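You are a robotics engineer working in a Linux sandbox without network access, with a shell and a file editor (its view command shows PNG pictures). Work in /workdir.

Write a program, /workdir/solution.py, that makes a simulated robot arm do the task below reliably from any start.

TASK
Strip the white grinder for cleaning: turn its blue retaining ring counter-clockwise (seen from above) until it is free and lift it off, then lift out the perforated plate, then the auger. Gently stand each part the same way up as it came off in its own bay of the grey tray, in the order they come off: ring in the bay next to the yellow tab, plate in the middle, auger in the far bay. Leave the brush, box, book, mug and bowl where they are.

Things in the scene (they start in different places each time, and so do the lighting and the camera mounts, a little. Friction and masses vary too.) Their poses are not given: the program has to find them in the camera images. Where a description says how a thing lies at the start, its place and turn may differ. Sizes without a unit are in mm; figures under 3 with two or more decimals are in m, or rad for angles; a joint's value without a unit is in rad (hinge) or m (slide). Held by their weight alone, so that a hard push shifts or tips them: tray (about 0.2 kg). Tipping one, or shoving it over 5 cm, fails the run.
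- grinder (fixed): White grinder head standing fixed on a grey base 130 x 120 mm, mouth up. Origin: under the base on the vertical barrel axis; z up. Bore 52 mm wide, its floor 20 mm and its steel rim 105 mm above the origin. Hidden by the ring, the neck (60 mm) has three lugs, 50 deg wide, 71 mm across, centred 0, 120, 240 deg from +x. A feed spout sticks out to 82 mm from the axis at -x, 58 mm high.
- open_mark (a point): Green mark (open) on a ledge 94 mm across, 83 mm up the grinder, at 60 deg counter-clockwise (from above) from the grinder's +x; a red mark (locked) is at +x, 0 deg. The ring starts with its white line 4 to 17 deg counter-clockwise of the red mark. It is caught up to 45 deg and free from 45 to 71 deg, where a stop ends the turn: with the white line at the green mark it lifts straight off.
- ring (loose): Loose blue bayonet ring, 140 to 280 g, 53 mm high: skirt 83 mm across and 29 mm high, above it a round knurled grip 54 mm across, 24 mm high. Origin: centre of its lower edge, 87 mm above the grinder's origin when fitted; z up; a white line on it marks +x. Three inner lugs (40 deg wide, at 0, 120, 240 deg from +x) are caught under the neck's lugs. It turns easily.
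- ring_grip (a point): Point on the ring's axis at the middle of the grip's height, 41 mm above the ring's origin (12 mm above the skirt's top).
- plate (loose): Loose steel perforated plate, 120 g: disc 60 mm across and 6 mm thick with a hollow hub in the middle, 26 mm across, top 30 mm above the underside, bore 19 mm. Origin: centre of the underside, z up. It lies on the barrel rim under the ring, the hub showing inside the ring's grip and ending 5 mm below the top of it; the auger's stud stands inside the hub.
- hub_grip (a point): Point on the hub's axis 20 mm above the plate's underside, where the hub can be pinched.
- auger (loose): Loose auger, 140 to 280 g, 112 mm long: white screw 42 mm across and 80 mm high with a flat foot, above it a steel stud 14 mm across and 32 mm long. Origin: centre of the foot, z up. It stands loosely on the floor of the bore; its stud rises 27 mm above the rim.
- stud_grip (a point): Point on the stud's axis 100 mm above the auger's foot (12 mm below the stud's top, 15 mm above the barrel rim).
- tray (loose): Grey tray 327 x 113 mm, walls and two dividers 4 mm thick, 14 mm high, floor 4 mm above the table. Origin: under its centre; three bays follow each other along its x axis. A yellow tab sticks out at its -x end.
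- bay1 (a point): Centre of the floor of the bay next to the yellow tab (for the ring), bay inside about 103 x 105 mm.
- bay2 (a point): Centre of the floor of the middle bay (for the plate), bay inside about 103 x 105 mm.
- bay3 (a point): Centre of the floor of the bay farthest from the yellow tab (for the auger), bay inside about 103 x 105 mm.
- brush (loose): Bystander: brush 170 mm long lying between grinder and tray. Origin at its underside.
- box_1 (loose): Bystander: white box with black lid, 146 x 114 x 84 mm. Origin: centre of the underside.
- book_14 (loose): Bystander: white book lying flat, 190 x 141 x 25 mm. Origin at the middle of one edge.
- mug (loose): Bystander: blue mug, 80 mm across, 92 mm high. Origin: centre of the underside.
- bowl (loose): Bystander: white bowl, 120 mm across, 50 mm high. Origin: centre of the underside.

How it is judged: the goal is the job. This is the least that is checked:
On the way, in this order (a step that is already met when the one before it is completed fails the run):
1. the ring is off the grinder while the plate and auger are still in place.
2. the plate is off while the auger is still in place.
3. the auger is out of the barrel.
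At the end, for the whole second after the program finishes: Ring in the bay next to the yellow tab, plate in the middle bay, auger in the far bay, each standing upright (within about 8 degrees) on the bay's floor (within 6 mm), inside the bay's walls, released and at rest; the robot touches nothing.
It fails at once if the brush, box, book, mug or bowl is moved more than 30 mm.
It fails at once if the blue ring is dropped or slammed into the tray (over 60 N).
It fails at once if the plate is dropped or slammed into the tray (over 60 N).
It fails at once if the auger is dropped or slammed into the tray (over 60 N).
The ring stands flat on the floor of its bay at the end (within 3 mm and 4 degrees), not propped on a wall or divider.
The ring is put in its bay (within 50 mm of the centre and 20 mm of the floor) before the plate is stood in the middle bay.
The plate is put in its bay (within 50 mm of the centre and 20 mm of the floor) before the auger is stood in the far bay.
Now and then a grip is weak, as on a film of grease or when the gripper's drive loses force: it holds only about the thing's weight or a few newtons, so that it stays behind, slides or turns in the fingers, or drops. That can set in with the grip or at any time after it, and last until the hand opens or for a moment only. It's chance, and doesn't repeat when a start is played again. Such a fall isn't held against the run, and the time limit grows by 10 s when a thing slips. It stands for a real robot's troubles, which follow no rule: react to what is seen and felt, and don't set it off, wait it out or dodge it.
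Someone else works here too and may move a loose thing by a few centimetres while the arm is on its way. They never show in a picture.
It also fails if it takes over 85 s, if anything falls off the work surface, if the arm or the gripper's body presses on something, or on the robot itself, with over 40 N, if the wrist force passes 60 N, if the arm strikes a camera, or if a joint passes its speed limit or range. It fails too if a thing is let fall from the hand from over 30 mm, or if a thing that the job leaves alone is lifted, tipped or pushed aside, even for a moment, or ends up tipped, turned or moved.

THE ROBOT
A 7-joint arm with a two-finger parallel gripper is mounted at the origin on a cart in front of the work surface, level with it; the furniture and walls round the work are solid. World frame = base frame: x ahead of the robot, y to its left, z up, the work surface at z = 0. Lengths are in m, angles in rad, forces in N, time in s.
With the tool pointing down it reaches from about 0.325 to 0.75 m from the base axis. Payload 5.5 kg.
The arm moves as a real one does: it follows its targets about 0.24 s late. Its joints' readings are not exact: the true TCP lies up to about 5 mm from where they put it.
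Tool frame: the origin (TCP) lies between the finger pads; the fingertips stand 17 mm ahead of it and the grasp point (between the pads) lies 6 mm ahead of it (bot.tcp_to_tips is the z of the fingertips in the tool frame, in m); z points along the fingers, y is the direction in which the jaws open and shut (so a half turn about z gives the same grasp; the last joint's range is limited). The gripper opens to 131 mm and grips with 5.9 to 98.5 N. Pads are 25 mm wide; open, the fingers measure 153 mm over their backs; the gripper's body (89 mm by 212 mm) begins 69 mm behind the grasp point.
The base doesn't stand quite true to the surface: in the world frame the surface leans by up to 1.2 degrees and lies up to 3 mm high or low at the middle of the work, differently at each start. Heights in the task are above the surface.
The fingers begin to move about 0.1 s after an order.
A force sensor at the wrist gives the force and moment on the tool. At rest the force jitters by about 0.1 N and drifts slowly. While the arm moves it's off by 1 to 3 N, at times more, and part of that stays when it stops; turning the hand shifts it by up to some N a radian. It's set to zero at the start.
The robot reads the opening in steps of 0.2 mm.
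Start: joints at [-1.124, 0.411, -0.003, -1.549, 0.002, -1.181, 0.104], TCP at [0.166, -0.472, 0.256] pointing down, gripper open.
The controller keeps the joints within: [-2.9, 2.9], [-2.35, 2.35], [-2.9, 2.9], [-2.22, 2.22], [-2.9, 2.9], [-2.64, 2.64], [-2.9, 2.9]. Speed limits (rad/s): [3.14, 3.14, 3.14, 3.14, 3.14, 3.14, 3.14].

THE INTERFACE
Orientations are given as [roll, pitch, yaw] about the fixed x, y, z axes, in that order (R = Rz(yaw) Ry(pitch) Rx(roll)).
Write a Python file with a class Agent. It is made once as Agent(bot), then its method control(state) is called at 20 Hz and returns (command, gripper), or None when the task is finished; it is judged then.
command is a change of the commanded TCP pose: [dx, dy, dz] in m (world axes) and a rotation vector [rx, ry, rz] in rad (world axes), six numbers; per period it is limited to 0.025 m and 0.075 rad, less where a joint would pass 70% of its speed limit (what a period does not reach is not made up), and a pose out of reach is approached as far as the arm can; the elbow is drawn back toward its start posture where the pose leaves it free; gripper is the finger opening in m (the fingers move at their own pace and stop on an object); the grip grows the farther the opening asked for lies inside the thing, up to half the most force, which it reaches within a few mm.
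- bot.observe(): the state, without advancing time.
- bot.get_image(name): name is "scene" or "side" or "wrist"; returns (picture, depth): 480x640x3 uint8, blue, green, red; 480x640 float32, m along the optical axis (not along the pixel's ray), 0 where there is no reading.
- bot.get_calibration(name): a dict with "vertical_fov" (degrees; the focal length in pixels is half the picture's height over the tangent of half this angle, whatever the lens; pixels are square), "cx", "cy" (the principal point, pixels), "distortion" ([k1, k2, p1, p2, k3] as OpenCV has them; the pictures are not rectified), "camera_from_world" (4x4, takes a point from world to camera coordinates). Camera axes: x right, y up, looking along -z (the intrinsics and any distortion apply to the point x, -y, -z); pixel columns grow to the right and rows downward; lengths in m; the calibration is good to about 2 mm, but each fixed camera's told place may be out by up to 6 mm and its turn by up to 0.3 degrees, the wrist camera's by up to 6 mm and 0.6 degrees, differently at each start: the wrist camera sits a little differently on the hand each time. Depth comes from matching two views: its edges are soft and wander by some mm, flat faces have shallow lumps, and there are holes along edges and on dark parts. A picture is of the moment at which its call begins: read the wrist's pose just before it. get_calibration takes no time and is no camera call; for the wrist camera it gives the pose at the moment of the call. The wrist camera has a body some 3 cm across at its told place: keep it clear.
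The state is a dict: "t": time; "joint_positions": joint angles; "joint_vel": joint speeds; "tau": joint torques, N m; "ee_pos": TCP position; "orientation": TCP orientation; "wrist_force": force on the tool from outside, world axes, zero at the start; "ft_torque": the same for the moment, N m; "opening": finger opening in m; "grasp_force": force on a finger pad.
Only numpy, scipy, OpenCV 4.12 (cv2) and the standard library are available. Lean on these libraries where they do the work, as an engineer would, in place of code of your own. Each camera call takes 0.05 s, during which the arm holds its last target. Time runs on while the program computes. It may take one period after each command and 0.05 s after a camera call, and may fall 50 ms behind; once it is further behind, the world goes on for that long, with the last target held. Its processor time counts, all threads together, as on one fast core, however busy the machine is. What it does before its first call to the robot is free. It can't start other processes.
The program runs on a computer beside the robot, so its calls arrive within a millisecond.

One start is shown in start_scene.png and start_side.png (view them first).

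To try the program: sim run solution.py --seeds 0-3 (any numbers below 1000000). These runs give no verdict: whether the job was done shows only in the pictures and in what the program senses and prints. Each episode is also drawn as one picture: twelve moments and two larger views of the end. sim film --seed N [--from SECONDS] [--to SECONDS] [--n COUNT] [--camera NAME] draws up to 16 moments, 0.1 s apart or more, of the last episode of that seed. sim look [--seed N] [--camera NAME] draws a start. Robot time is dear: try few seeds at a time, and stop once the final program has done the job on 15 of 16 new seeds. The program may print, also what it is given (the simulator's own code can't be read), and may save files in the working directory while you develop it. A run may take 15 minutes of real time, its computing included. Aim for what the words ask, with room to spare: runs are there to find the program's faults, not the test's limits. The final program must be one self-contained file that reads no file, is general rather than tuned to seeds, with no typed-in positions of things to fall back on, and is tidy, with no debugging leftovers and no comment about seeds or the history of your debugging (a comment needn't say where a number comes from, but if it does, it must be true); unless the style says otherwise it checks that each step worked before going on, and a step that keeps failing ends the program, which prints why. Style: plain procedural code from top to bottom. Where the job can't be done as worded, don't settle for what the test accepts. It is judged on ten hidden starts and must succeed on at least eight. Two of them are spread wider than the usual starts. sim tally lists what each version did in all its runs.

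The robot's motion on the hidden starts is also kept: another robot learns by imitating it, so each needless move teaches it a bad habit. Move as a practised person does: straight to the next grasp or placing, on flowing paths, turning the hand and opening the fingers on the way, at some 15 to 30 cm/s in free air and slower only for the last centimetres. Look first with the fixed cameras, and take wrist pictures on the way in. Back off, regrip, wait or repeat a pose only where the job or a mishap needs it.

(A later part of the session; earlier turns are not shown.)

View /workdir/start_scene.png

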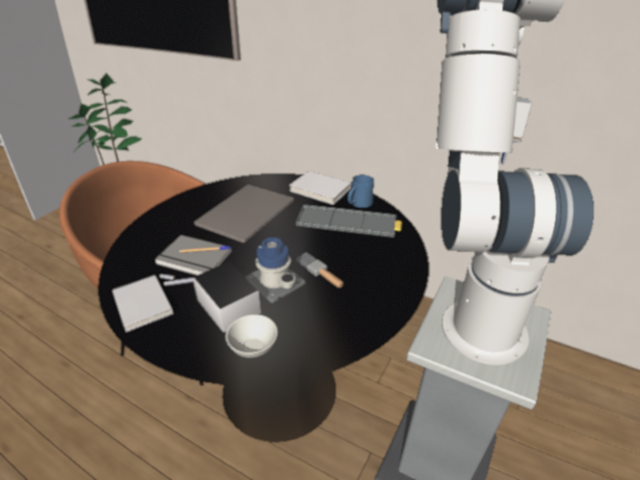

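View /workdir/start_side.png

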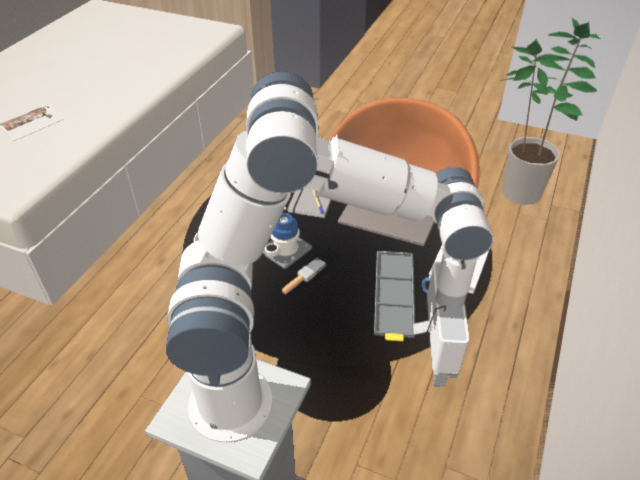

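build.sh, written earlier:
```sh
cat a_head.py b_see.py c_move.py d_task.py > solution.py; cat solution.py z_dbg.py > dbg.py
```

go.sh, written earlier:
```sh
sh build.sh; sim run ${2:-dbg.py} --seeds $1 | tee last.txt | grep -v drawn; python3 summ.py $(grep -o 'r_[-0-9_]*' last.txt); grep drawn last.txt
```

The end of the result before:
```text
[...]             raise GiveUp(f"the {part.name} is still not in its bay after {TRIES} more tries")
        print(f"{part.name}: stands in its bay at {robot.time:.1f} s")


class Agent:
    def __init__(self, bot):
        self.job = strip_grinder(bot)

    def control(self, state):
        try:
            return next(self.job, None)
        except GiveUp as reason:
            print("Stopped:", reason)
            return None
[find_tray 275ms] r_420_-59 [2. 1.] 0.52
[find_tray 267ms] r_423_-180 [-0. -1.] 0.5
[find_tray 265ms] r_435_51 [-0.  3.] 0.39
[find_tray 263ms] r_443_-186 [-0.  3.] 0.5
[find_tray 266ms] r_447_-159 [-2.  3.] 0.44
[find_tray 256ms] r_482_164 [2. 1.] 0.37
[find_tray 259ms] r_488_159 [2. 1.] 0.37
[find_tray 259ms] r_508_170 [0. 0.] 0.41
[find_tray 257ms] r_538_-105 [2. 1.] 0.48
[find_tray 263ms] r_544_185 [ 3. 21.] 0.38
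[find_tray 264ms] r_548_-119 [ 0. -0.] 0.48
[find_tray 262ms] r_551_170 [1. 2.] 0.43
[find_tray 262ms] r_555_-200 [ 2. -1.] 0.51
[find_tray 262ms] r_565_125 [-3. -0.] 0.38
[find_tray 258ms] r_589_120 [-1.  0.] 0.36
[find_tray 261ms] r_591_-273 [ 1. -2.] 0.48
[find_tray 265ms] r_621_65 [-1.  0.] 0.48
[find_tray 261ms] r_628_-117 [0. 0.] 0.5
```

```bash
cd /workdir; python3 - <<'E'
def sub(s,a,b):
    assert a in s,a
    return s.replace(a,b)
s=open('d_task.py').read()
s=sub(s,'''        point = top - (part.bite - TIPS) * axis
        return [(leaning_pose(point, axis, yaw + turn), 0.0) for turn in sorted(np.arange(-3, 3.1, 0.2), key=abs)]
''','''        point, turns = top - (part.bite - TIPS) * axis, sorted(np.arange(-3, 3.1, 0.2), key=abs)
        return [(leaning_pose(point, axis, yaw + turn), 0.0) for turn in turns]
''')
s=sub(s,'''    backs = [(np.r_[np.sin(tilt) * heading(toward), np.cos(tilt)], tilt) for tilt in (lean / 2, lean / 2 - 0.15)]
    return [(leaning_pose(top - 0.010 * axis + 0.007 * back, back, toward + np.pi), lean - tilt)
            for back, tilt in backs]
''','''    grips = []
    for tilt in (lean / 2, lean / 2 - 0.15):
        back = np.r_[np.sin(tilt) * heading(toward), np.cos(tilt)]
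        grips.append((leaning_pose(top - 0.010 * axis + 0.007 * back, back, toward + np.pi), lean - tilt))
    return grips
''')
s=sub(s,'''                halt(robot)
                aim, landed = 0.025''','''                halt(robot, where_it_is=True)
                aim, landed = 0.025''')
s=sub(s,'''    aim, landed = None, None    # the height over the floor that the underside is bound for
''','''    aim = None       # the height over the floor that the underside is bound for
    landed = None    # when the last, slow stroke ends
''')
s=sub(s,"if above < 0.007 and push[2] > TOUCH_FORCE or landed and robot.time > landed + 0.5:","if (above < 0.007 and push[2] > TOUCH_FORCE) or (landed and robot.time > landed + 0.5):")
open('d_task.py','w').write(s)
E
sh build.sh; (cat dbg.py; echo "FAULTS=[('ring','carry_to_bay',.13,.25),('plate','carry_to_bay',.14,.25),('auger','carry_to_bay',.16,.25)]"; cat inj.py) > injA.py; sh go.sh 12 injA.py | grep -v "tray\|tops"
```

```text
seed 12: ran (23.74 s, 0.59 s of it while the program computed)
  peaks (forces smoothed over 0.04 s; joint_speed as a share of its limit): {'wrist_N': 16.21, 'joint_speed': 0.24}
  printed:
    inject ring carry_to_bay 6.42
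    ring: it slipped out of the fingers
    ring: stands in its bay at 15.9 s
    inject plate carry_to_bay 20.74
    plate: it slipped out of the fingers
    Stopped: the plate has fallen out of reach
    log r_558_-197 t 22.34
1 run
r_558_-197 reac@0.4:3 clos@3.4:2 unlo@3.7:17 lift@5.1:4 carr@5.5:4 open@6.9:2 look@7.1:2 grip@9.6:2 clos@12.2:4 lift@12.6:5 carr@13.1:4 let_@15.6:4 open@15.7:2 stan@15.8:1 reac@16.0:3 clos@19.1:6 lift@19.4:12 carr@19.8:4 open@21.3:3 look@21.5:2
   angles [[-7, 29], [-8, 28], [-9, 29], [-10, 28], [-10, 28], [27, 28]]
   hand [-0.6, -0.6, -0.6, None]
seed 12 drawn, picture: /workdir/pics/film_34_12.png
```

```bash
cd /workdir; python3 show.py r_558_-197 21 24 0; python3 - <<'E'
import pickle; L=pickle.load(open('data/r_558_-197.pkl','rb')); print(L['n'])
E
python3 t4.py r_558_-197 21 22
```

View /workdir/pics/film_34_12.png

```text
21.14    #19 find_top_in_hand None
21.14    #19 find_tray (array([0.5274, 0.2009]), -17.6, 0.35, -0.0009)
22.34    #20 find_tray (array([0.5274, 0.2009]), -17.6, 0.64, -0.0007)
22.34    #20 find_top None
22.34    #20 stands_in_bay False
22.34    #20 find_stray None
22.39    #21 find_stray (85, array([ 0.6555, -0.3894,  0.0269], dtype=float32))
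[ 0.0008 -0.0027  0.0028 -0.0014 -0.0068  0.0003]
22
Traceback (most recent call last):
  File "/workdir/t4.py", line 5, in <module>
    w=pic(r,*P[i]); im=w.image.copy()
             ~^^^
IndexError: list index out of range
```

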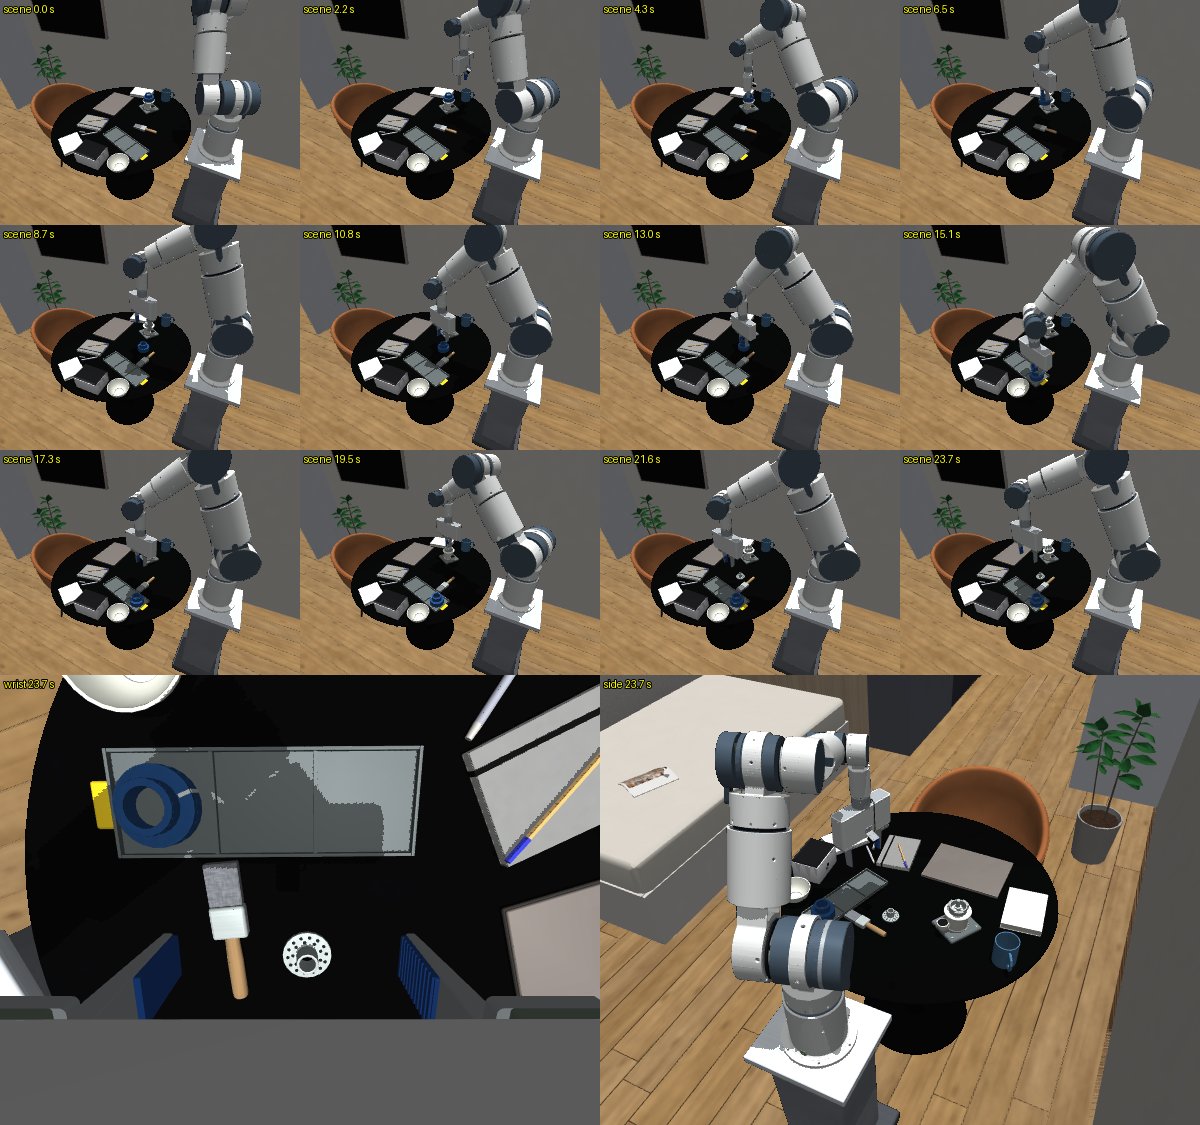

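```bash
cd /workdir; for f in data/r_558_-197.*; do cp $f data/k3.${f##*.}; done; python3 - <<'E'
def sub(s,a,b):
    assert a in s,a
    return s.replace(a,b)
s=open('b_see.py').read()
s=sub(s,'''    points = view.points[::2, ::2] if view.name == "wrist" else view.points
    depth = ((points - view.eye)''','''    points = view.points
    depth = ((points - view.eye)''')
s=sub(s,"(jump < 0.012)]","(jump < 0.012 * depth + 0.002)]")
s=sub(s,'''def find_stray(view, world, part, near):
    """The points of the heap nearest to a place that was not there at the start, or None."""''','''def find_strays(view, world, part, near):
    """Heaps of points that were not there at the start and could be the part, nearest first."""''')
s=sub(s,'''    known = cKDTree(world.clutter).query(above, distance_upper_bound=0.012)[0] < np.inf
''','''    tolerance = [0.012, 0.012, 0.004]
    known = cKDTree(world.clutter / tolerance).query(above / tolerance, distance_upper_bound=1)[0] < np.inf
''')
a=s.index("    least = 80"); b=s.index("def distance_to_part")
s=s[:a]+'''    least = 100 if view.name == "wrist" else 20
    heaps = [heap for heap in heaps if len(heap) > least and np.ptp(heap[:, :2], axis=0).max() < 0.16
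             and np.percentile(heap[:, 2], 80) > ground + 0.026]
    if part is PLATE:
        # The disc is lower than the tray's walls, so it is gathered from round the hub.
        low = raised_points(view, ground + 0.003)
        low = low[low[:, 2] < ground + TRAY_RIM + 0.005]
        heaps = [np.vstack([heap, low[np.hypot(*(low - heap.mean(0))[:, :2].T) < 0.024]]) for heap in heaps]
    return sorted(heaps, key=lambda heap: np.linalg.norm(heap[:, :2].mean(0) - near))


'''+s[b:]
s=sub(s," + (() if part is AUGER else ((2.3, 3), (np.pi, 1))):",":")
s=sub(s,"    fits = [fit for fit in fits if part is not AUGER or fit.x[5] > -0.4]    # it can't stand on its stud\n","    fits = [fit for fit in fits if fit.x[5] > -0.4]\n")
s=sub(s,'''    return top + (np.percentile(along[on_stub], 90) * axis if on_stub.sum() > 20 else 0), axis
''','''    return (top + np.percentile(along[on_stub], 90) * axis, axis) if on_stub.sum() > 40 else None
''')
s=sub(s,'''    """Centre of the top face and axis of the part that best explains a heap seen from eye, or None."""''','''    """Top and axis of the part that explains a heap seen from eye; None unless its stub shows."""''')
open('b_see.py','w').write(s)
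s=open('d_task.py').read()
s=sub(s,"    before = None\n","    before, visited = None, []\n")
s=sub(s,'''        heap = find_stray(view, world, part, near)
        fit = None if heap is None else fit_part(part, heap, view.eye)
''','''        heaps = find_strays(view, world, part, near)
        fit = next(filter(None, (fit_part(part, heap, view.eye) for heap in heaps[:3])), None)
''')
a=s.index('        for name in ("scene", "side"):\n            if heap is None'); b=s.index("        spot = near - 0.03")
s=s[:a]+'''        if fit:
            near = fit[0][:2]
        else:
            for name in ("scene", "side"):
                heaps += find_strays(take_picture(robot, name), world, part, near)
            places = [place for place in (heap[:, :2].mean(0) for heap in heaps)
                      if all(np.linalg.norm(place - old) > 0.04 for old in visited)]
            if not places:
                break
            near = min(places, key=lambda place: np.linalg.norm(place - near))
            visited.append(near)
'''+s[b:]
s=sub(s,'''        spot = near - 0.03 * heading(robot.pose[5])
''','''        spot = near - 0.03 * heading(robot.pose[5])
        spot *= min(1, (OUTER_REACH - 0.03) / np.hypot(*spot))
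''')
s=sub(s,"can't be found at rest","can't be found at rest with its grip showing")
open('d_task.py','w').write(s)
s=open('t6.py').read()
a=s.index("    w=pic(r,*P[i])")
s=s[:a]+'''    w=pic(r,*P[i]); H=T(find_strays,w,W,part,w.pose[:2]); print(i,P[i][0])
    for h in H[:4]:
        f=fit_part(part,h,w.eye) if P[i][0]=='wrist' else None; print('     ',len(h),h.mean(0),f)
'''
open('t6.py','w').write(s)
s=open('show.py').read()
s=s.replace("if n=='find_stray' and o is not None: o=(len(o),o.mean(0))","if n=='find_strays': o=[(len(h),h.mean(0)) for h in o]")
open('show.py','w').write(s)
E
sh build.sh; python3 -m pyflakes solution.py; python3 t6.py k3 1 20 21; python3 t6.py k3 0 9 10;  python3 t6.py k1 2 27 28; python3 t6.py k2 2 28 29 32; python3 t6.py k1 0 11;  python3 t6.py r_538_-105 1 20
```

```text
[find_strays 46ms] 20 wrist
      1420 [0.5188 0.0217 0.0109] (array([0.5165, 0.0165, 0.0291]), array([0.0005, 0.0002, 1.    ]))
[find_strays 43ms] 21 scene
      143 [0.5101 0.0247 0.012 ] None
      102 [ 0.6536 -0.3919  0.0273] None
[find_strays 25ms] 9 wrist
      4242 [ 0.5116 -0.0068  0.0359] (array([ 0.5108, -0.016 ,  0.0521]), array([0.0048, 0.0038, 1.    ]))
[find_strays 27ms] 10 wrist
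      4419 [ 0.5123 -0.013   0.0353] (array([ 0.5091, -0.0159,  0.0523]), array([0.0031, 0.0008, 1.    ]))
[find_strays 21ms] 27 wrist
      3193 [ 0.6856 -0.0352  0.031 ] (array([0.6857, 0.0252, 0.0204]), array([ 0.0011,  1.    , -0.0035]))
[find_strays 35ms] 28 wrist
      2949 [ 0.6888 -0.0358  0.0313] (array([0.6872, 0.0249, 0.0209]), array([ 0.0038,  1.    , -0.0006]))
[find_strays 27ms] 28 wrist
      2625 [ 0.723  -0.0117  0.0321] None
[find_strays 40ms] 29 wrist
      2793 [ 0.7274 -0.0022  0.0321] (array([0.7201, 0.0569, 0.0209]), array([-0.0993,  0.995 , -0.0052]))
      132 [0.7875 0.0693 0.0238] None
[find_strays 28ms] 32 scene
      153 [0.7195 0.0093 0.0323] None
      73 [ 0.4065 -0.0423  0.027 ] None
[find_strays 23ms] 11 wrist
      5017 [ 0.454  -0.0594  0.0481] (array([ 0.4466, -0.0697,  0.0628]), array([-0.1411, -0.1155,  0.9832]))
[find_strays 44ms] 20 wrist
      4114 [ 0.5403 -0.1048  0.1183] (array([ 0.5403, -0.1076,  0.1418]), array([-0.0109,  0.0101,  0.9999]))
```

```bash
cd /workdir && sh build.sh && cat go.sh && cat solution.py
```

```bash
cd /workdir && sim tally; cat inj.py; cat z_dbg.py
```

```text
sh build.sh; sim run ${2:-dbg.py} --seeds $1 | tee last.txt | grep -v drawn; python3 summ.py $(grep -o 'r_[-0-9_]*' last.txt); grep drawn last.txt
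"""Strip the grinder: unlock and lift the ring, then the plate, then the auger, each into its bay.

The work is done in the table frame: the base frame levelled to the measured work surface.
A pose is [x, y, z, roll, pitch, yaw] of the TCP, with zero angles for the tool pointing down.
The steps are generators that yield one robot command per control period.
"""
from functools import cache
from itertools import product
from types import SimpleNamespace as Record

import cv2
import numpy as np
from scipy.ndimage import uniform_filter1d
from scipy.optimize import least_squares
from scipy.spatial import cKDTree
from scipy.spatial.transform import Rotation

# Each part is a round body with a narrower stub on top (width, bore, stub length). The fingers open
# to "spread" and take the stub's upper "bite". The part's underside is at the height "seat" in the
# grinder, and is free of it above the height "clear".
RING = Record(name="ring", bay=0, radius=0.0415, height=0.053, width=0.054, bore=0.040, stub=0.024,
              spread=0.084, bite=0.017, seat=0.087, clear=0.135)
PLATE = Record(name="plate", bay=1, radius=0.030, height=0.030, width=0.026, bore=0.019, stub=0.024,
               spread=0.056, bite=0.017, seat=0.105, clear=0.132)
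AUGER = Record(name="auger", bay=2, radius=0.021, height=0.112, width=0.014, bore=0.0, stub=0.032,
               spread=0.044, bite=0.021, seat=0.020, clear=0.105)
PARTS = (RING, PLATE, AUGER)
AUGER_CORE = Record(**{**vars(AUGER), "radius": 0.010})                  # without its flights
AUGER_SCREW = Record(**{**vars(AUGER), "width": 0.042, "spread": 0.054})  # gripped by its flights

TRAY_LENGTH, TRAY_WIDTH, TRAY_WALL, TRAY_FLOOR, TRAY_RIM = 0.327, 0.113, 0.004, 0.004, 0.014
BAY_PITCH = (TRAY_LENGTH - TRAY_WALL) / 3
LEDGE_HEIGHT, RIM_HEIGHT, SKIRT_TOP = 0.083, 0.105, 0.116
OPEN_ANGLE, USUAL_TURN = np.radians(60), np.radians(45)

# The hand, in the tool frame.
TIPS, PAD_TOP, PAD_HALF_WIDTH = 0.017, -0.0315, 0.0125
HAND_LENGTH = 0.368    # from the wrist joint to the TCP
FLIP = np.diag([1.0, -1.0, -1.0])

# Motion.
PERIOD = 0.05
ARM_DELAY, ARM_SMOOTHING = 0.13, 0.125
TRAVEL_SPEED, LIFT_SPEED, CLOSE_SPEED, LANDING_SPEED, TOUCH_SPEED = 0.25, 0.20, 0.08, 0.05, 0.008
METRES_PER_RADIAN = 0.22    # puts turning and travelling on one scale of speed
TURN_SPEED, TURN_SAG = 0.175, 0.0015    # the arm sags a little while it turns the hand
INNER_REACH, OUTER_REACH, WRIST_RANGE = 0.335, 0.75, 2.7
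SEARCH_HEIGHT = 0.24
LOOK_INTERVAL = 0.3

# Gripping and checking.
SQUEEZE = 0.008
TOUCH_FORCE, JAM_FORCE, STOP_TORQUE = 3.0, 20.0, 1.5
TRAY_MATCH = 0.25
TRIES = 4


class GiveUp(Exception):
    """The job can't go on; the message says why."""


# ---------------------------------------------------------------- geometry

def wrap(angle):
    return (angle + np.pi) % (2 * np.pi) - np.pi


def heading(angle):
    return np.array([np.cos(angle), np.sin(angle)])


def tool_axes(pose):
    return Rotation.from_euler("xyz", pose[3:]).as_matrix() @ FLIP


def read_pose(robot, state):
    axes = robot.level @ Rotation.from_euler("xyz", state["orientation"]).as_matrix()
    position = robot.level @ state["ee_pos"] - [0, 0, robot.table_height]
    return np.r_[position, Rotation.from_matrix(axes @ FLIP).as_euler("xyz")]


def fit_plane(points):
    """Coefficients of z = a x + b y + c for the bulk of the points."""
    basis = np.c_[points[:, :2], np.ones(len(points))]
    plane = np.array([0.0, 0.0, np.median(points[:, 2])])
    for band in (0.012, 0.006, 0.004, 0.003):
        near = abs(basis @ plane - points[:, 2]) < band
        plane = np.linalg.lstsq(basis[near], points[near, 2], rcond=None)[0]
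    return plane


# ---------------------------------------------------------------- pictures

def take_picture(robot, name):
    """A picture with a table-frame point for every pixel (NaN where there is no depth)."""
    state = robot.bot.observe()
    calibration = robot.bot.get_calibration(name)
    image, depth = robot.bot.get_image(name)
    rows, columns = depth.shape
    focal = rows / 2 / np.tan(np.radians(calibration["vertical_fov"]) / 2)
    lens = np.array([[focal, 0, calibration["cx"]], [0, focal, calibration["cy"]], [0, 0, 1]])
    distortion = np.asarray(calibration["distortion"], float)
    if name not in robot.rays:
        x, y = cv2.initInverseRectificationMap(lens, distortion, None, np.eye(3), (columns, rows),
                                               cv2.CV_32FC1)
        robot.rays[name] = np.dstack([x, y, np.ones_like(x)])

    pose = read_pose(robot, state)
    camera = np.linalg.inv(calibration["camera_from_world"])
    axes = robot.level @ camera[:3, :3] @ FLIP
    eye = robot.level @ camera[:3, 3] - [0, 0, robot.table_height]
    if name == "wrist":
        eye -= tool_axes(pose) @ robot.mount_error
    depth = np.where(depth > 0, depth, np.float32(np.nan))
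    points = cv2.transform(robot.rays[name] * depth[..., None], np.c_[axes, eye])
    return Record(name=name, image=image, points=points, lens=lens, distortion=distortion, axes=axes,
                  eye=eye, pose=pose, opening=state["opening"])


def sample(view, x, y, z):
    """Colour and measured point along the rays through the table-frame points x, y, z."""
    local = (np.dstack(np.broadcast_arrays(x, y, z)) - view.eye) @ view.axes
    flat = local[..., :2] / np.maximum(local[..., 2:], 0.01)
    square = (flat ** 2).sum(-1, keepdims=True)
    k1, k2, _, _, k3 = view.distortion
    flat *= np.where(square < 1.5, 1 + square * (k1 + square * (k2 + square * k3)), 1)
    pixels = (flat * view.lens[0, 0] + view.lens[:2, 2]).astype(np.float32)
    colour = cv2.remap(view.image, pixels, None, cv2.INTER_LINEAR)
    points = cv2.remap(view.points, pixels, None, cv2.INTER_NEAREST, borderValue=(np.nan,) * 3)
    return colour, points


def grid(half_x, half_y, cell):
    nx, ny = round(half_x / cell), round(half_y / cell)
    return np.meshgrid(np.arange(-nx, nx + 1) * cell, np.arange(-ny, ny + 1) * cell)


def in_tool_frame(view, points):
    return (points - view.pose[:3]) @ tool_axes(view.pose)


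def is_hand(view, points):
    """Which of the points lie on the fingers or the gripper's body."""
    _, y, z = np.moveaxis(in_tool_frame(view, points), -1, 0)
    outward = abs(y) - view.opening / 2
    return (z < PAD_TOP) | ((z < TIPS + 0.006) & (outward > -0.002) & (outward < 0.016))


def is_blue(colour):
    blue, _, red = np.moveaxis(colour.astype(int), -1, 0)
    return (blue > 40) & (red < 0.6 * blue)


# ---------------------------------------------------------------- finding things

def level_table(robot, view):
    """Set the table frame from the dark surface in a scene picture."""
    points = view.points[::3, ::3].reshape(-1, 3)
    brightness = view.image[::3, ::3].max(-1).ravel()
    near = (abs(points[:, 2]) < 0.025) & (points[:, 0] > 0.2) & (np.hypot(*points[:, :2].T) < 0.9)
    a, b, c = fit_plane(points[near & (brightness <= np.percentile(brightness[near], 60))])
    robot.level = Rotation.align_vectors([[0, 0, 1]], [[-a, -b, 1]])[0].as_matrix()
    robot.table_height = c
    view.points = cv2.transform(view.points, np.c_[robot.level, [0, 0, -c]])
    view.axes, view.eye = robot.level @ view.axes, robot.level @ view.eye - [0, 0, c]


def measure_mount_error(view):
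    """How far the open fingers appear from their known place in a wrist picture."""
    points = in_tool_frame(view, view.points[view.points[..., 2] > view.pose[2] - TIPS])
    points = points[(points[:, 2] > -0.052) & (points[:, 2] < 0.005) & (abs(points[:, 0]) < 0.025)]
    corners = []
    for side in (-1, 1):
        x, y, z = (points[abs(side * points[:, 1] - view.opening / 2) < 0.02] * [1, side, 1]).T
        edge = np.percentile(x, 90)
        face = np.median(y[(z > -0.022) & (x < edge - 0.004) & (x > edge - 0.018)])
        flank = np.median(x[(y > face + 0.005) & (y < face + 0.009) & (z > -0.035)])
        pad = (y < face + 0.0015) & (y > face - 0.002) & (x < flank - 0.002) & (x > flank - 0.012)
        if pad.sum() < 50:
            raise GiveUp("the finger pads do not show in the wrist camera")
        corners.append([flank, side * face, np.percentile(z[pad], 5)])
    return np.mean(corners, axis=0) - [PAD_HALF_WIDTH, 0, PAD_TOP]


def find_grinder(views):
    """Rough place of the grinder, and the open mark's bearing going by the spout; or None."""
    for view in views:
        reach, height = np.hypot(view.points[..., 0], view.points[..., 1]), view.points[..., 2]
        ring = view.points[is_blue(view.image) & (abs(height - 0.135) < 0.025) & (abs(reach - 0.55) < 0.3)]
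        if len(ring) > 60:
            break
    else:
        return None
    ring = ring[np.hypot(*(ring - np.median(ring, axis=0))[:, :2].T) < 0.06]
    face = ring[ring[:, 2] > np.percentile(ring[:, 2], 95) - 0.006]
    centre = np.percentile(face[:, :2], [5, 95], axis=0).mean(0)

    points = np.vstack([view.points[abs(view.points[..., 2] - 0.052) < 0.012] for view in views])
    offset = points[:, :2] - centre
    radius = np.hypot(*offset.T)
    spout = (radius > 0.055) & (radius < 0.088)
    ahead = -np.median(offset[spout], axis=0) if spout.sum() > 10 else centre
    mark = np.arctan2(ahead[1], ahead[0]) + OPEN_ANGLE
    return Record(xy=centre, z=0.0, mark=mark, mark_seen=False, line=None, touched=False)


def find_top(view, part, guess, search):
    """Centre of the top face of an upright part near the guess, or None."""
    cell, half = 0.0005, part.width / 2
    x, y = grid(half + 0.006 + search, half + 0.006 + search, cell)
    _, points = sample(view, guess[0] + x, guess[1] + y, guess[2])
    heights = points[..., 2][~is_hand(view, points) & (abs(points[..., 2] - guess[2]) < 0.02)]
    face_cells = int(np.pi / 4 * (part.width ** 2 - part.bore ** 2) / cell ** 2)
    if len(heights) < face_cells / 2:
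        return None
    top = np.sort(heights)[-face_cells // 4]

    _, points = sample(view, guess[0] + x, guess[1] + y, top)
    face = np.clip((points[..., 2] - top + 0.005) / 0.002, -1, 1)
    face[np.isnan(face)] = -1
    face[is_hand(view, points) | (points[..., 2] > top + 0.004)] = 0
    inward = half - np.hypot(*grid(half + 0.006, half + 0.006, cell))
    template = np.tanh(inward / 0.0015) * (abs(inward) < 0.006) * (inward < half - part.bore / 2)
    scores = cv2.matchTemplate(face.astype(np.float32), template.astype(np.float32), cv2.TM_CCORR)
    _, score, _, (column, row) = cv2.minMaxLoc(cv2.GaussianBlur(scores, None, 1))
    if score < 0.55 * abs(template).sum():
        return None
    shift = (np.array([column, row]) - len(scores) // 2) * cell
    return np.r_[guess[:2] + shift, top]


def find_ring_angles(view, grinder):
    """Bearings of the ring's white line and of the open mark; None for one that doesn't show."""
    angles = np.radians(np.arange(360))

    def band(inner, outer, height):
        radii = np.linspace(inner, outer, 5)[:, None]
        colour, points = sample(view, grinder.xy[0] + radii * np.cos(angles),
                                grinder.xy[1] + radii * np.sin(angles), grinder.z + height)
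        shown = (abs(points[..., 2] - grinder.z - height) < 0.008) & ~is_hand(view, points)
        return np.moveaxis(colour.astype(float), -1, 0), shown

    def bearing(mask, least):
        share = mask.mean(0)
        smooth = uniform_filter1d(share, 7, mode="wrap")
        if smooth.max() < least:
            return None
        near = abs(wrap(angles - angles[smooth.argmax()])) < 0.15
        return np.angle(np.sum(share[near] * np.exp(1j * angles[near])))

    (blue, green, red), shown = band(0.033, 0.039, SKIRT_TOP)
    line = bearing(shown & (red > 0.75 * blue) & (red > 70), 0.4)
    (blue, green, red), shown = band(0.043, 0.047, LEDGE_HEIGHT)
    mark = bearing((green > 1.3 * red) & (green > 1.3 * blue) & (green > 50), 0.25)
    if mark is None:
        locked = bearing((red > 1.8 * green) & (red > 1.8 * blue) & (red > 60), 0.25)
        mark = None if locked is None else locked + OPEN_ANGLE
    return line, mark


@cache
def tray_template(cell):
    """Weights for the maps of tray_maps: the light floor, the raised walls and the yellow tab."""
    x, y = grid(TRAY_LENGTH / 2 + 0.024, TRAY_WIDTH / 2 + 0.012, cell)
    inward = np.minimum(TRAY_LENGTH / 2 - abs(x), TRAY_WIDTH / 2 - abs(y))
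    tab = (x < -TRAY_LENGTH / 2) & (abs(y) < 0.024)
    light = np.tanh(inward / 0.003) * np.where(inward > 0.012, 0.15, inward > -0.012) * ~tab
    to_wall = np.minimum(abs(inward - TRAY_WALL / 2),
                         np.where(inward > 0, abs(abs(x) - BAY_PITCH / 2), 1))
    walls = 2 * np.exp(-(to_wall / 0.003) ** 2) - 0.3 * (inward > 0)
    return np.dstack([light, walls, 3 * tab]).astype(np.float32)


def tray_maps(view, centre, half, cell):
    """Maps from above of what is light, ridged and yellow (zero where hidden), and the table's plane."""
    x, y = grid(half, half, 3 * cell)
    colour, points = sample(view, centre[0] + x, centre[1] + y, 0.0)
    low = abs(points[..., 2]) < 0.035
    if low.sum() < 100:
        return None, None
    dark = low & (colour[..., 1] <= np.percentile(colour[low, 1], 25))
    plane, black = fit_plane(points[dark]), np.percentile(colour[dark, 1], 90)

    x, y = np.array(grid(half, half, cell)) + centre[:, None, None]
    colour, points = sample(view, x, y, plane[0] * x + plane[1] * y + plane[2] + TRAY_RIM - 0.002)
    blue, green, red = np.moveaxis(colour.astype(np.float32), -1, 0)
    height = points[..., 2] - points[..., :2] @ plane[:2] - plane[2]
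    hole = np.isnan(height) & (green < black + 10) & (colour.max(-1) > 0)
    shown = (abs(height - 0.005) < 0.014) | hole
    light = np.clip((green - black - 35) / 20, -1, 1) * shown
    height = np.where(shown, np.nan_to_num(height), TRAY_FLOOR).astype(np.float32)
    kernel = np.ones((2 * round(0.007 / cell) + 1,) * 2, np.uint8)
    ridge = cv2.morphologyEx(np.maximum(height, TRAY_FLOOR), cv2.MORPH_TOPHAT, kernel)
    yellow = shown & (green > 0.8 * red) & (blue < 0.65 * green) & (green > 80)
    return np.dstack([light, np.clip(ridge / 0.004 - 0.4, 0, 1), yellow]).astype(np.float32), plane


def match_tray(maps, centre, cell, xy, yaws, search):
    """Best (score, place, turn) of the tray within the search distance of xy, over the turns."""
    template = tray_template(cell)
    margin = round(search / cell)
    size = np.array(template.shape[1::-1]) + 2 * margin
    found = []
    for yaw in yaws:
        turn = np.c_[heading(yaw), heading(yaw + np.pi / 2)]
        corner = (xy - centre) / cell + len(maps) // 2 - turn @ (size // 2)
        aligned = cv2.warpAffine(maps, np.c_[turn, corner], tuple(size),
                                 flags=cv2.INTER_LINEAR | cv2.WARP_INVERSE_MAP)
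        _, score, _, spot = cv2.minMaxLoc(cv2.matchTemplate(aligned, template, cv2.TM_CCORR))
        found.append((score / abs(template).sum(), xy + turn @ (np.array(spot) - margin) * cell, yaw))
< truncated lines 312-770 >
...robot.time)[:2] - world.grinder.xy) > part.radius + 0.085
        if seen and aim is None and np.hypot(*left[:2]) < (0.09 if away else 0.008):
            aim = 0.025
            move(robot, LIFT_SPEED, z=bay[2] + hang + aim)
        elif aim is not None and not landed and (abs(left) < [0.003, 0.003, 0.015, 0.1, 0.1, 0.1]).all():
            aim = -0.005
            slowed = move(robot, LANDING_SPEED, z=bay[2] + hang + 0.005)
            landed = move(robot, TOUCH_SPEED, z=bay[2] + hang + aim, at=slowed - 0.15)

        if above > 0.018:
            robot.free_force = 0.8 * robot.free_force + 0.2 * robot.force
        yield from step(robot, touching=above < 0.012)
        push = robot.force - robot.free_force
        if (above < 0.007 and push[2] > TOUCH_FORCE) or (landed and robot.time > landed + 0.5):
            return holding(robot, part)
        if np.linalg.norm(push) > JAM_FORCE / 2:
            bumps += 1
            if bumps > TRIES:
                raise GiveUp(f"the {part.name} keeps running into something")
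            halt(robot, where_it_is=True)
            end = move(robot, LIFT_SPEED, z=robot.pose[2] + 0.03)
            while robot.time < end:
                yield from step(robot, touching=True)
            arrival = robot.next_look = move(robot, TRAVEL_SPEED, xy=bay[:2])
            aim, landed, seen, robot.free_force = None, None, False, robot.force
    return False


def let_go(robot, part):
    """Take the load off the part that has touched down, then open the fingers."""
    halt(robot, where_it_is=True)
    robot.origin[2] += 0.003
    for count in range(6):
        yield from step(robot, touching=True)
        if count > 0 and robot.force[2] - robot.free_force[2] < 12:
            break
    yield from open_from(robot, part)


def stands_in_bay(view, tray, part):
    """Whether the part's top face shows level, at the right height and well inside its bay."""
    bay = bay_centre(tray, part)
    top = find_top(view, part, bay + [0, 0, part.height], 0.058 - part.radius)
    if top is None:
        return False
    offset = [(top - bay)[:2] @ heading(tray.yaw + turn) for turn in (0, np.pi / 2)]
    return abs(top[2] - bay[2] - part.height) < 0.003 and np.abs(offset).max() < 0.055 - part.radius


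def stand_in_bay(robot, world, part, hang):
    """Stand the held part in its bay and rise off it. Returns whether it is seen standing there."""
    if not (yield from carry_to_bay(robot, world, part, hang)):
        print(f"{part.name}: it slipped out of the fingers")
        return False
    yield from let_go(robot, part)
    if part is AUGER:
        until = move(robot, LIFT_SPEED, z=robot.pose[2] + 0.05) + 0.15
    else:
        move(robot, LIFT_SPEED, z=seated_top(world.grinder, PARTS[part.bay + 1])[2] + TIPS + 0.022)
        until = robot.time + 0.15
    while robot.time < until:
        yield from step(robot)
    return stands_in_bay(take_picture(robot, "wrist"), world.tray, part)


# ---------------------------------------------------------------- after a mishap

def look_for(robot, world, part):
    """Find a part that got away: "grinder", "bay", or the picture, top and axis of where it lies."""
    halt(robot)
    yield from open_from(robot, part)
    near = robot.pose[:2]
    if np.linalg.norm(near - world.grinder.xy) < 0.06:
        end = move(robot, LIFT_SPEED, xy=world.grinder.xy, z=max(planned(robot)[2], 0.18))
        yield from follow(robot, end)
        top = seated_top(world.grinder, part)
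        found = find_top(take_picture(robot, "wrist"), part, top, 0.012)
        if found is not None and abs(found[2] - top[2]) < 0.004:
            return "grinder"

    yield from follow(robot, move(robot, LIFT_SPEED, z=SEARCH_HEIGHT) - 0.2)
    robot.grip = 0.12
    yield from follow(robot, move(robot, LIFT_SPEED, tilt=(0, 0)) + 0.2)
    before, visited = None, []
    for _ in range(2 * TRIES):
        view = take_picture(robot, "wrist")
        world.tray = find_tray(view, world.tray) or world.tray
        if stands_in_bay(view, world.tray, part):
            return "bay"
        heaps = find_strays(view, world, part, near)
        fit = next(filter(None, (fit_part(part, heap, view.eye) for heap in heaps[:3])), None)
        if fit and fit[1][2] > 0.98 and np.linalg.norm(fit[0] - seated_top(world.grinder, part)) < 0.005:
            return "grinder"
        if fit and before and np.linalg.norm(fit[0] - before[0]) < 0.004:
            return view, *fit
        before = fit
        if fit:
            near = fit[0][:2]
        else:
            for name in ("scene", "side"):
                heaps += find_strays(take_picture(robot, name), world, part, near)
            places = [place for place in (heap[:, :2].mean(0) for heap in heaps)
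                      if all(np.linalg.norm(place - old) > 0.04 for old in visited)]
            if not places:
                break
            near = min(places, key=lambda place: np.linalg.norm(place - near))
            visited.append(near)
        spot = near - 0.03 * heading(robot.pose[5])
        spot *= min(1, (OUTER_REACH - 0.03) / np.hypot(*spot))
        if fit is None or np.linalg.norm(spot - robot.pose[:2]) > 0.06:
            move(robot, TRAVEL_SPEED, xy=spot)
        while np.abs(remaining(robot)).max() > 0.001:
            yield from step(robot)
        yield from follow(robot, robot.time + 0.25)
    raise GiveUp(f"the {part.name} can't be found at rest with its grip showing")


def leaning_pose(point, back, yaw):
    """The TCP at a point, with the hand leaning along the direction "back" from it."""
    ahead, left = back[:2] @ heading(yaw), back[:2] @ heading(yaw + np.pi / 2)
    bearing = np.arctan2(point[1], point[0])
    return np.r_[point, -np.arcsin(left), np.arctan2(ahead, back[2]), bearing + wrap(yaw - bearing)]


def hand_fits(obstacles, pose, part):
    """Whether the arm reaches a pose, and the open hand and its camera are clear on the way in."""
    wrist = pose[:3] - HAND_LENGTH * tool_axes(pose)[:, 2]
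    if not INNER_REACH < np.hypot(*wrist[:2]) < OUTER_REACH:
        return False
    if abs(pose[5] - np.arctan2(pose[1], pose[0])) > WRIST_RANGE - abs(pose[3:5]).max() / 2:
        return False
    x, y, z = ((obstacles - pose[:3]) @ tool_axes(pose)).T
    fingers = (abs(x) < 0.015) & (abs(y) > part.width / 2) & (abs(y) < part.spread / 2 + 0.012) & (z < TIPS)
    body = (abs(x) < 0.05) & (abs(y) < 0.112) & (z < -0.057)
    camera = (x > 0) & (x < 0.115) & (abs(y) < 0.035) & (z < -0.135)
    return np.count_nonzero(fingers | body | camera) < 8


def stub_grips(part, top, axis, yaw):
    """Poses that grip a fallen part's stub, each with the pitch at which the part then hangs upright."""
    lean, toward = np.arccos(axis[2]), np.arctan2(axis[1], axis[0])
    if lean < 0.7:
        point, turns = top - (part.bite - TIPS) * axis, sorted(np.arange(-3, 3.1, 0.2), key=abs)
        return [(leaning_pose(point, axis, yaw + turn), 0.0) for turn in turns]
    if part is not AUGER:
        raise GiveUp(f"the {part.name} has fallen over, so that its grip can't be reached")
    # The hand leans toward the stud with the camera uppermost, and afterwards the other way.
    grips = []
    for tilt in (lean / 2, lean / 2 - 0.15):
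        back = np.r_[np.sin(tilt) * heading(toward), np.cos(tilt)]
        grips.append((leaning_pose(top - 0.010 * axis + 0.007 * back, back, toward + np.pi), lean - tilt))
    return grips


def grip_at(robot, part, pose):
    """Go to a pose along the fingers' direction and close them. Returns whether the part is held."""
    before = pose[:3] - 0.04 * tool_axes(pose)[:, 2]
    robot.grip = part.spread
    yield from follow(robot, move(robot, LIFT_SPEED, xy=before[:2], tilt=pose[3:5], yaw=pose[5]) - 0.2)
    for speed, goal, wait in ((LIFT_SPEED, before, -0.1), (LANDING_SPEED, pose, 0.35)):
        if not (yield from follow(robot, move(robot, speed, xy=goal[:2], z=goal[2]) + wait)):
            print(f"{part.name}: the hand ran into something on the way down")
            return False
    if not (yield from close_on(robot, part)):
        print(f"{part.name}: it is not between the fingers")
        return False
    return True


def find_open_spot(scene, obstacles, ground, near):
    """The nearest place and heading on bare table in which a lying auger could be stood up."""
    bare = cKDTree(scene.points[(abs(scene.points[..., 2]) < 0.005) & (scene.image.max(-1) < 80)][:, :2])
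    taken = cKDTree(obstacles[:, :2])
    along, across = np.reshape(grid(0.075, 0.045, 0.015), (2, -1, 1))
    spots = [(radius * heading(bearing), bearing + side) for radius in np.arange(0.38, 0.62, 0.02)
             for bearing in np.arange(-0.8, 0.8, 0.06) for side in (-np.pi / 2, np.pi / 2)]
    for xy, toward in sorted(spots, key=lambda spot: np.linalg.norm(spot[0] - near)):
        patch = xy + along * heading(toward) + across * heading(toward + np.pi / 2)
        if bare.query(patch)[0].max() < 0.018 and taken.query(patch)[0].min() > 0.005:
            axis = np.r_[heading(toward), 0]
            top = np.r_[xy, ground + AUGER.radius] + axis * AUGER.height / 2
            if hand_fits(obstacles, stub_grips(AUGER, top, axis, 0)[0][0], AUGER):
                return top, axis
    raise GiveUp("there is no bare patch of table on which to stand the auger up")


def lay_auger_in_the_open(robot, world, scene, obstacles, top, axis):
    """Take the lying auger from above, by its screw or stud, and lay it where it can be stood up."""
    new_top, new_axis = find_open_spot(scene, obstacles, world.grinder.z, top[:2])
    vertical = np.array([0, 0, 1])
    up = (vertical - axis[2] * axis) / np.sqrt(1 - axis[2] ** 2)
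    toward, new_toward = np.arctan2(axis[1], axis[0]), np.arctan2(new_axis[1], new_axis[0])
    flips = sorted((0, np.pi), key=lambda flip: abs(wrap(toward + flip - robot.pose[5])))
    for (held, down), flip in product(((AUGER_SCREW, 0.065), (AUGER_SCREW, 0.095), (AUGER, 0.014)), flips):
        grip = leaning_pose(top - down * axis + 0.006 * up, up, toward + flip)
        place = leaning_pose(new_top - down * new_axis + 0.006 * vertical, vertical, new_toward + flip)
        if hand_fits(obstacles, grip, held) and hand_fits(obstacles, place, held):
            break
    else:
        raise GiveUp("there is no room for the hand round the fallen auger")

    if not (yield from grip_at(robot, held, grip)):
        return
    if not (yield from lift(robot, held, world.grinder.z + RIM_HEIGHT + 0.05)):
        return
    yield from follow(robot, move(robot, LIFT_SPEED, xy=place[:2], tilt=(0, 0), yaw=place[5]) - 0.2)
    yield from follow(robot, move(robot, LIFT_SPEED, z=place[2] + 0.025) - 0.15)
    yield from follow(robot, move(robot, LANDING_SPEED, z=place[2] + 0.007))
    robot.free_force = robot.force
    end = move(robot, TOUCH_SPEED, z=place[2] - 0.006)
    while robot.time < end and robot.force[2] - robot.free_force[2] < TOUCH_FORCE:
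        yield from step(robot, touching=True)
    yield from let_go(robot, held)


def pick_up_fallen(robot, world, part, view, top, axis):
    """Pick up a fallen part and turn it upright. Returns how far it hangs below the TCP, or None."""
    ground, scene = world.grinder.z, take_picture(robot, "scene")
    close = raised_points(view, ground + 0.008)
    far = np.vstack([world.clutter, raised_points(scene, TRAY_RIM + 0.002)]) + [0, 0, ground]
    obstacles = np.vstack([close[distance_to_part(close, part, top, axis) > 0.006],
                           far[distance_to_part(far, part, top, axis) > 0.03]])
    for pose, pitch in stub_grips(part, top, axis, robot.pose[5]):
        if hand_fits(obstacles, pose, part):
            break
    else:
        if part is not AUGER or axis[2] > 0.5:
            raise GiveUp(f"there is no room for the hand round the fallen {part.name}")
        print("auger: its stud can't be reached here, moving it into the open")
        yield from lay_auger_in_the_open(robot, world, scene, obstacles, top, axis)
        return None
    if not (yield from grip_at(robot, part, pose)):
        return None

    hang = (robot.pose[:3] - top) @ axis + part.height
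    route = np.linspace(top[:2], bay_centre(world.tray, part)[:2], 20) - world.grinder.xy
    clear = part.clear if np.hypot(*route.T).min() < 0.16 else RING.height + TRAY_FLOOR
    if not (yield from lift(robot, part, max(ground + clear + hang, robot.pose[2]) + 0.026)):
        print(f"{part.name}: it did not come up with the hand")
        return None
    end = move(robot, LIFT_SPEED, tilt=(0, pitch))
    while pitch and robot.time < end and holding(robot, part):
        yield from step(robot)
    return hang


# ---------------------------------------------------------------- the job

def survey(bot):
    """Look at the scene from the start pose; returns the robot's and the world's state."""
    robot = Record(bot=bot, rays={}, level=np.eye(3), table_height=0.0, mount_error=np.zeros(3))
    scene = take_picture(robot, "scene")
    level_table(robot, scene)
    side = take_picture(robot, "side")
    robot.mount_error = measure_mount_error(take_picture(robot, "wrist"))
    grinder, tray = find_grinder([scene, side]), find_tray(scene, None) or find_tray(side, None)
    if grinder is None or tray is None:
        raise GiveUp("the fixed cameras do not show both the grinder and the tray")
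    clutter = np.vstack([raised_points(view, TRAY_RIM + 0.002) for view in (scene, side)])
    world = Record(grinder=grinder, tray=tray, clutter=clutter[clutter[:, 2] < RIM_HEIGHT - 0.008])

    state = bot.observe()
    robot.time, robot.pose = state["t"], read_pose(robot, state)
    robot.grip = robot.opening = state["opening"]
    robot.origin, robot.sent, robot.expected = (robot.pose.copy() for _ in range(3))
    robot.strokes, robot.history, robot.next_look = [], [(robot.time, robot.sent)], np.inf
    robot.offset, robot.free_steps, robot.force = np.zeros(6), 0, np.zeros(3)
    return robot, world


def strip_grinder(bot):
    robot, world = survey(bot)
    for part in PARTS:
        place = "grinder"
        for _ in range(TRIES + 1):
            if place == "grinder":
                hang = yield from take_off_grinder(robot, world, part)
            else:
                hang = yield from pick_up_fallen(robot, world, part, *place)
            if hang is not None and (yield from stand_in_bay(robot, world, part, hang)):
                break
            place = yield from look_for(robot, world, part)
            if place == "bay":
                break
        else:
            raise GiveUp(f"the {part.name} is still not in its bay after {TRIES} more tries")
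        print(f"{part.name}: stands in its bay at {robot.time:.1f} s")


class Agent:
    def __init__(self, bot):
        self.job = strip_grinder(bot)

    def control(self, state):
        try:
            return next(self.job, None)
        except GiveUp as reason:
            print("Stopped:", reason)
            return None
```

```text
version 1, cap.py: 8 runs, on seeds 0-7; peak wrist force 0 N, highest fall 0 mm, largest shift of a thing to be left alone 0 mm
version 2, ex1.py: 2 runs, on seeds 5-6; peak wrist force 2 N, highest fall 0 mm, largest shift of a thing to be left alone 0 mm
version 3, dbg.py: 1 runs, on seeds 5; peak wrist force 52 N, highest fall 0 mm, largest shift of a thing to be left alone 0 mm
version 4, dbg.py: 4 runs, on seeds 0-3; peak wrist force 28 N, highest fall 0 mm, largest shift of a thing to be left alone 0 mm
version 5, injA.py: 1 runs, on seeds 4; peak wrist force 24 N, highest fall 130 mm, largest shift of a thing to be left alone 69 mm
version 6, injB.py: 1 runs, on seeds 7; peak wrist force 23 N, highest fall 0 mm, largest shift of a thing to be left alone 0 mm
version 7, injA.py: 1 runs, on seeds 4; peak wrist force 7 N, highest fall 117 mm, largest shift of a thing to be left alone 40 mm
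version 8, dbg.py: 8 runs, on seeds 10-17; peak wrist force 31 N, highest fall 0 mm, largest shift of a thing to be left alone 0 mm
version 9, injA.py: 1 runs, on seeds 4; peak wrist force 24 N, highest fall 101 mm, largest shift of a thing to be left alone 0 mm
version 10, injA.py: 2 runs, on seeds 4,10; peak wrist force 28 N, highest fall 94 mm, largest shift of a thing to be left alone 9 mm
version 11, dbg.py: 4 runs, on seeds 10,20-22; peak wrist force 25 N, highest fall 0 mm, largest shift of a thing to be left alone 0 mm
version 12, injA.py: 1 runs, on seeds 12; peak wrist force 16 N, highest fall 112 mm, largest shift of a thing to be left alone 156 mm
The program as it stands hasn't run.

_st2=step; _done={}
def step(robot,touching=False):
    who=_stack(); f=_sys._getframe(1); part=world=None
    while f:
        part=part or f.f_locals.get('part'); world=world or f.f_locals.get('world'); f=f.f_back
    for key,(name,where,dist,dur) in enumerate(FAULTS):
        if key not in _done and part and part.name==name and where in who and np.linalg.norm(robot.pose[:2]-world.grinder.xy)>=dist:
            _done[key]=robot.time; print('inject',name,where,round(robot.time,2))
    g=robot.grip
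    for key,t in _done.items():
        if robot.time<t+FAULTS[key][3] and g<part.width: robot.grip=part.width+.002
    o=robot.grip
    yield from _st2(robot,touching)
    robot.grip=g

# ---- development logging only
import pickle as _pk, sys as _sys, time as _time, traceback as _tb
_L=dict(steps=[],pics=[],ev=[]); _R=[]
def _stack():
    f=_sys._getframe(2); n=[]
    while f: n.append(f.f_code.co_name); f=f.f_back
    return [k for k in n if k in _NAMES]
_NAMES={k for k,v in globals().items() if callable(v) and not k.startswith('_')}-{'step','comply','strip_grinder','follow'}
_tp=take_picture
def take_picture(robot,name):
    _R[:]=[robot]
    b=robot.bot
    class P:
        def observe(s): s.st=b.observe(); return s.st
        def get_calibration(s,n): s.c=b.get_calibration(n); return s.c
        def get_image(s,n): s.i=b.get_image(n); return s.i
    p=P(); robot.bot=p; v=_tp(robot,name); robot.bot=b
    _L['pics'].append((name,p.st,p.c)+tuple(p.i)); return v
_st=step
def step(robot,touching=False):
    who=_stack()
    yield from _st(robot,touching)
    _L['steps'].append(dict(t=robot.time,who=who,pose=robot.pose.copy(),plan=planned(robot,robot.time),off=robot.offset.copy(),F=robot.force,T=robot.torque,op=robot.opening,grip=robot.grip,sq=robot.bot.observe()['grasp_force'],q=robot.bot.observe()['joint_positions']))
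def _wrapf(n):
    f=globals()[n]
    def g(*a,**k):
        import copy
        o=f(*a,**k); _L['ev'].append((_L['pics'][-1][1]['t'],len(_L['pics'])-1,n,copy.deepcopy(o))); return o
    globals()[n]=g
for _n in [n for n in list(globals()) if n.startswith('find_') or n.startswith('measure_') or n in ('fit_part','stands_in_bay')]: _wrapf(_n)
_A=Agent
class Agent(_A):
    def control(s,st):
        try: o=_A.control(s,st)
        except Exception: print(_tb.format_exc()); o=None
        if o is None:
            r=_R[0]; _L['r']=(r.level,r.table_height,r.mount_error)
            g=[e for e in _L['ev'] if e[2]=='find_grinder'][0][3]
            name='r_%d_%d'%(round(g.xy[0]*1000),round(g.xy[1]*1000)); print('log',name,'t',round(st['t'],2))
            P=_L.pop('pics'); _L['n']=len(P)
            _pk.dump(_L,open('/workdir/data/%s.pkl'%name,'wb'))
            for i in range(0,len(P),25): _pk.dump(P[i:i+25],open('/workdir/data/%s.p%d'%(name,i//25),'wb'))
        return o
```

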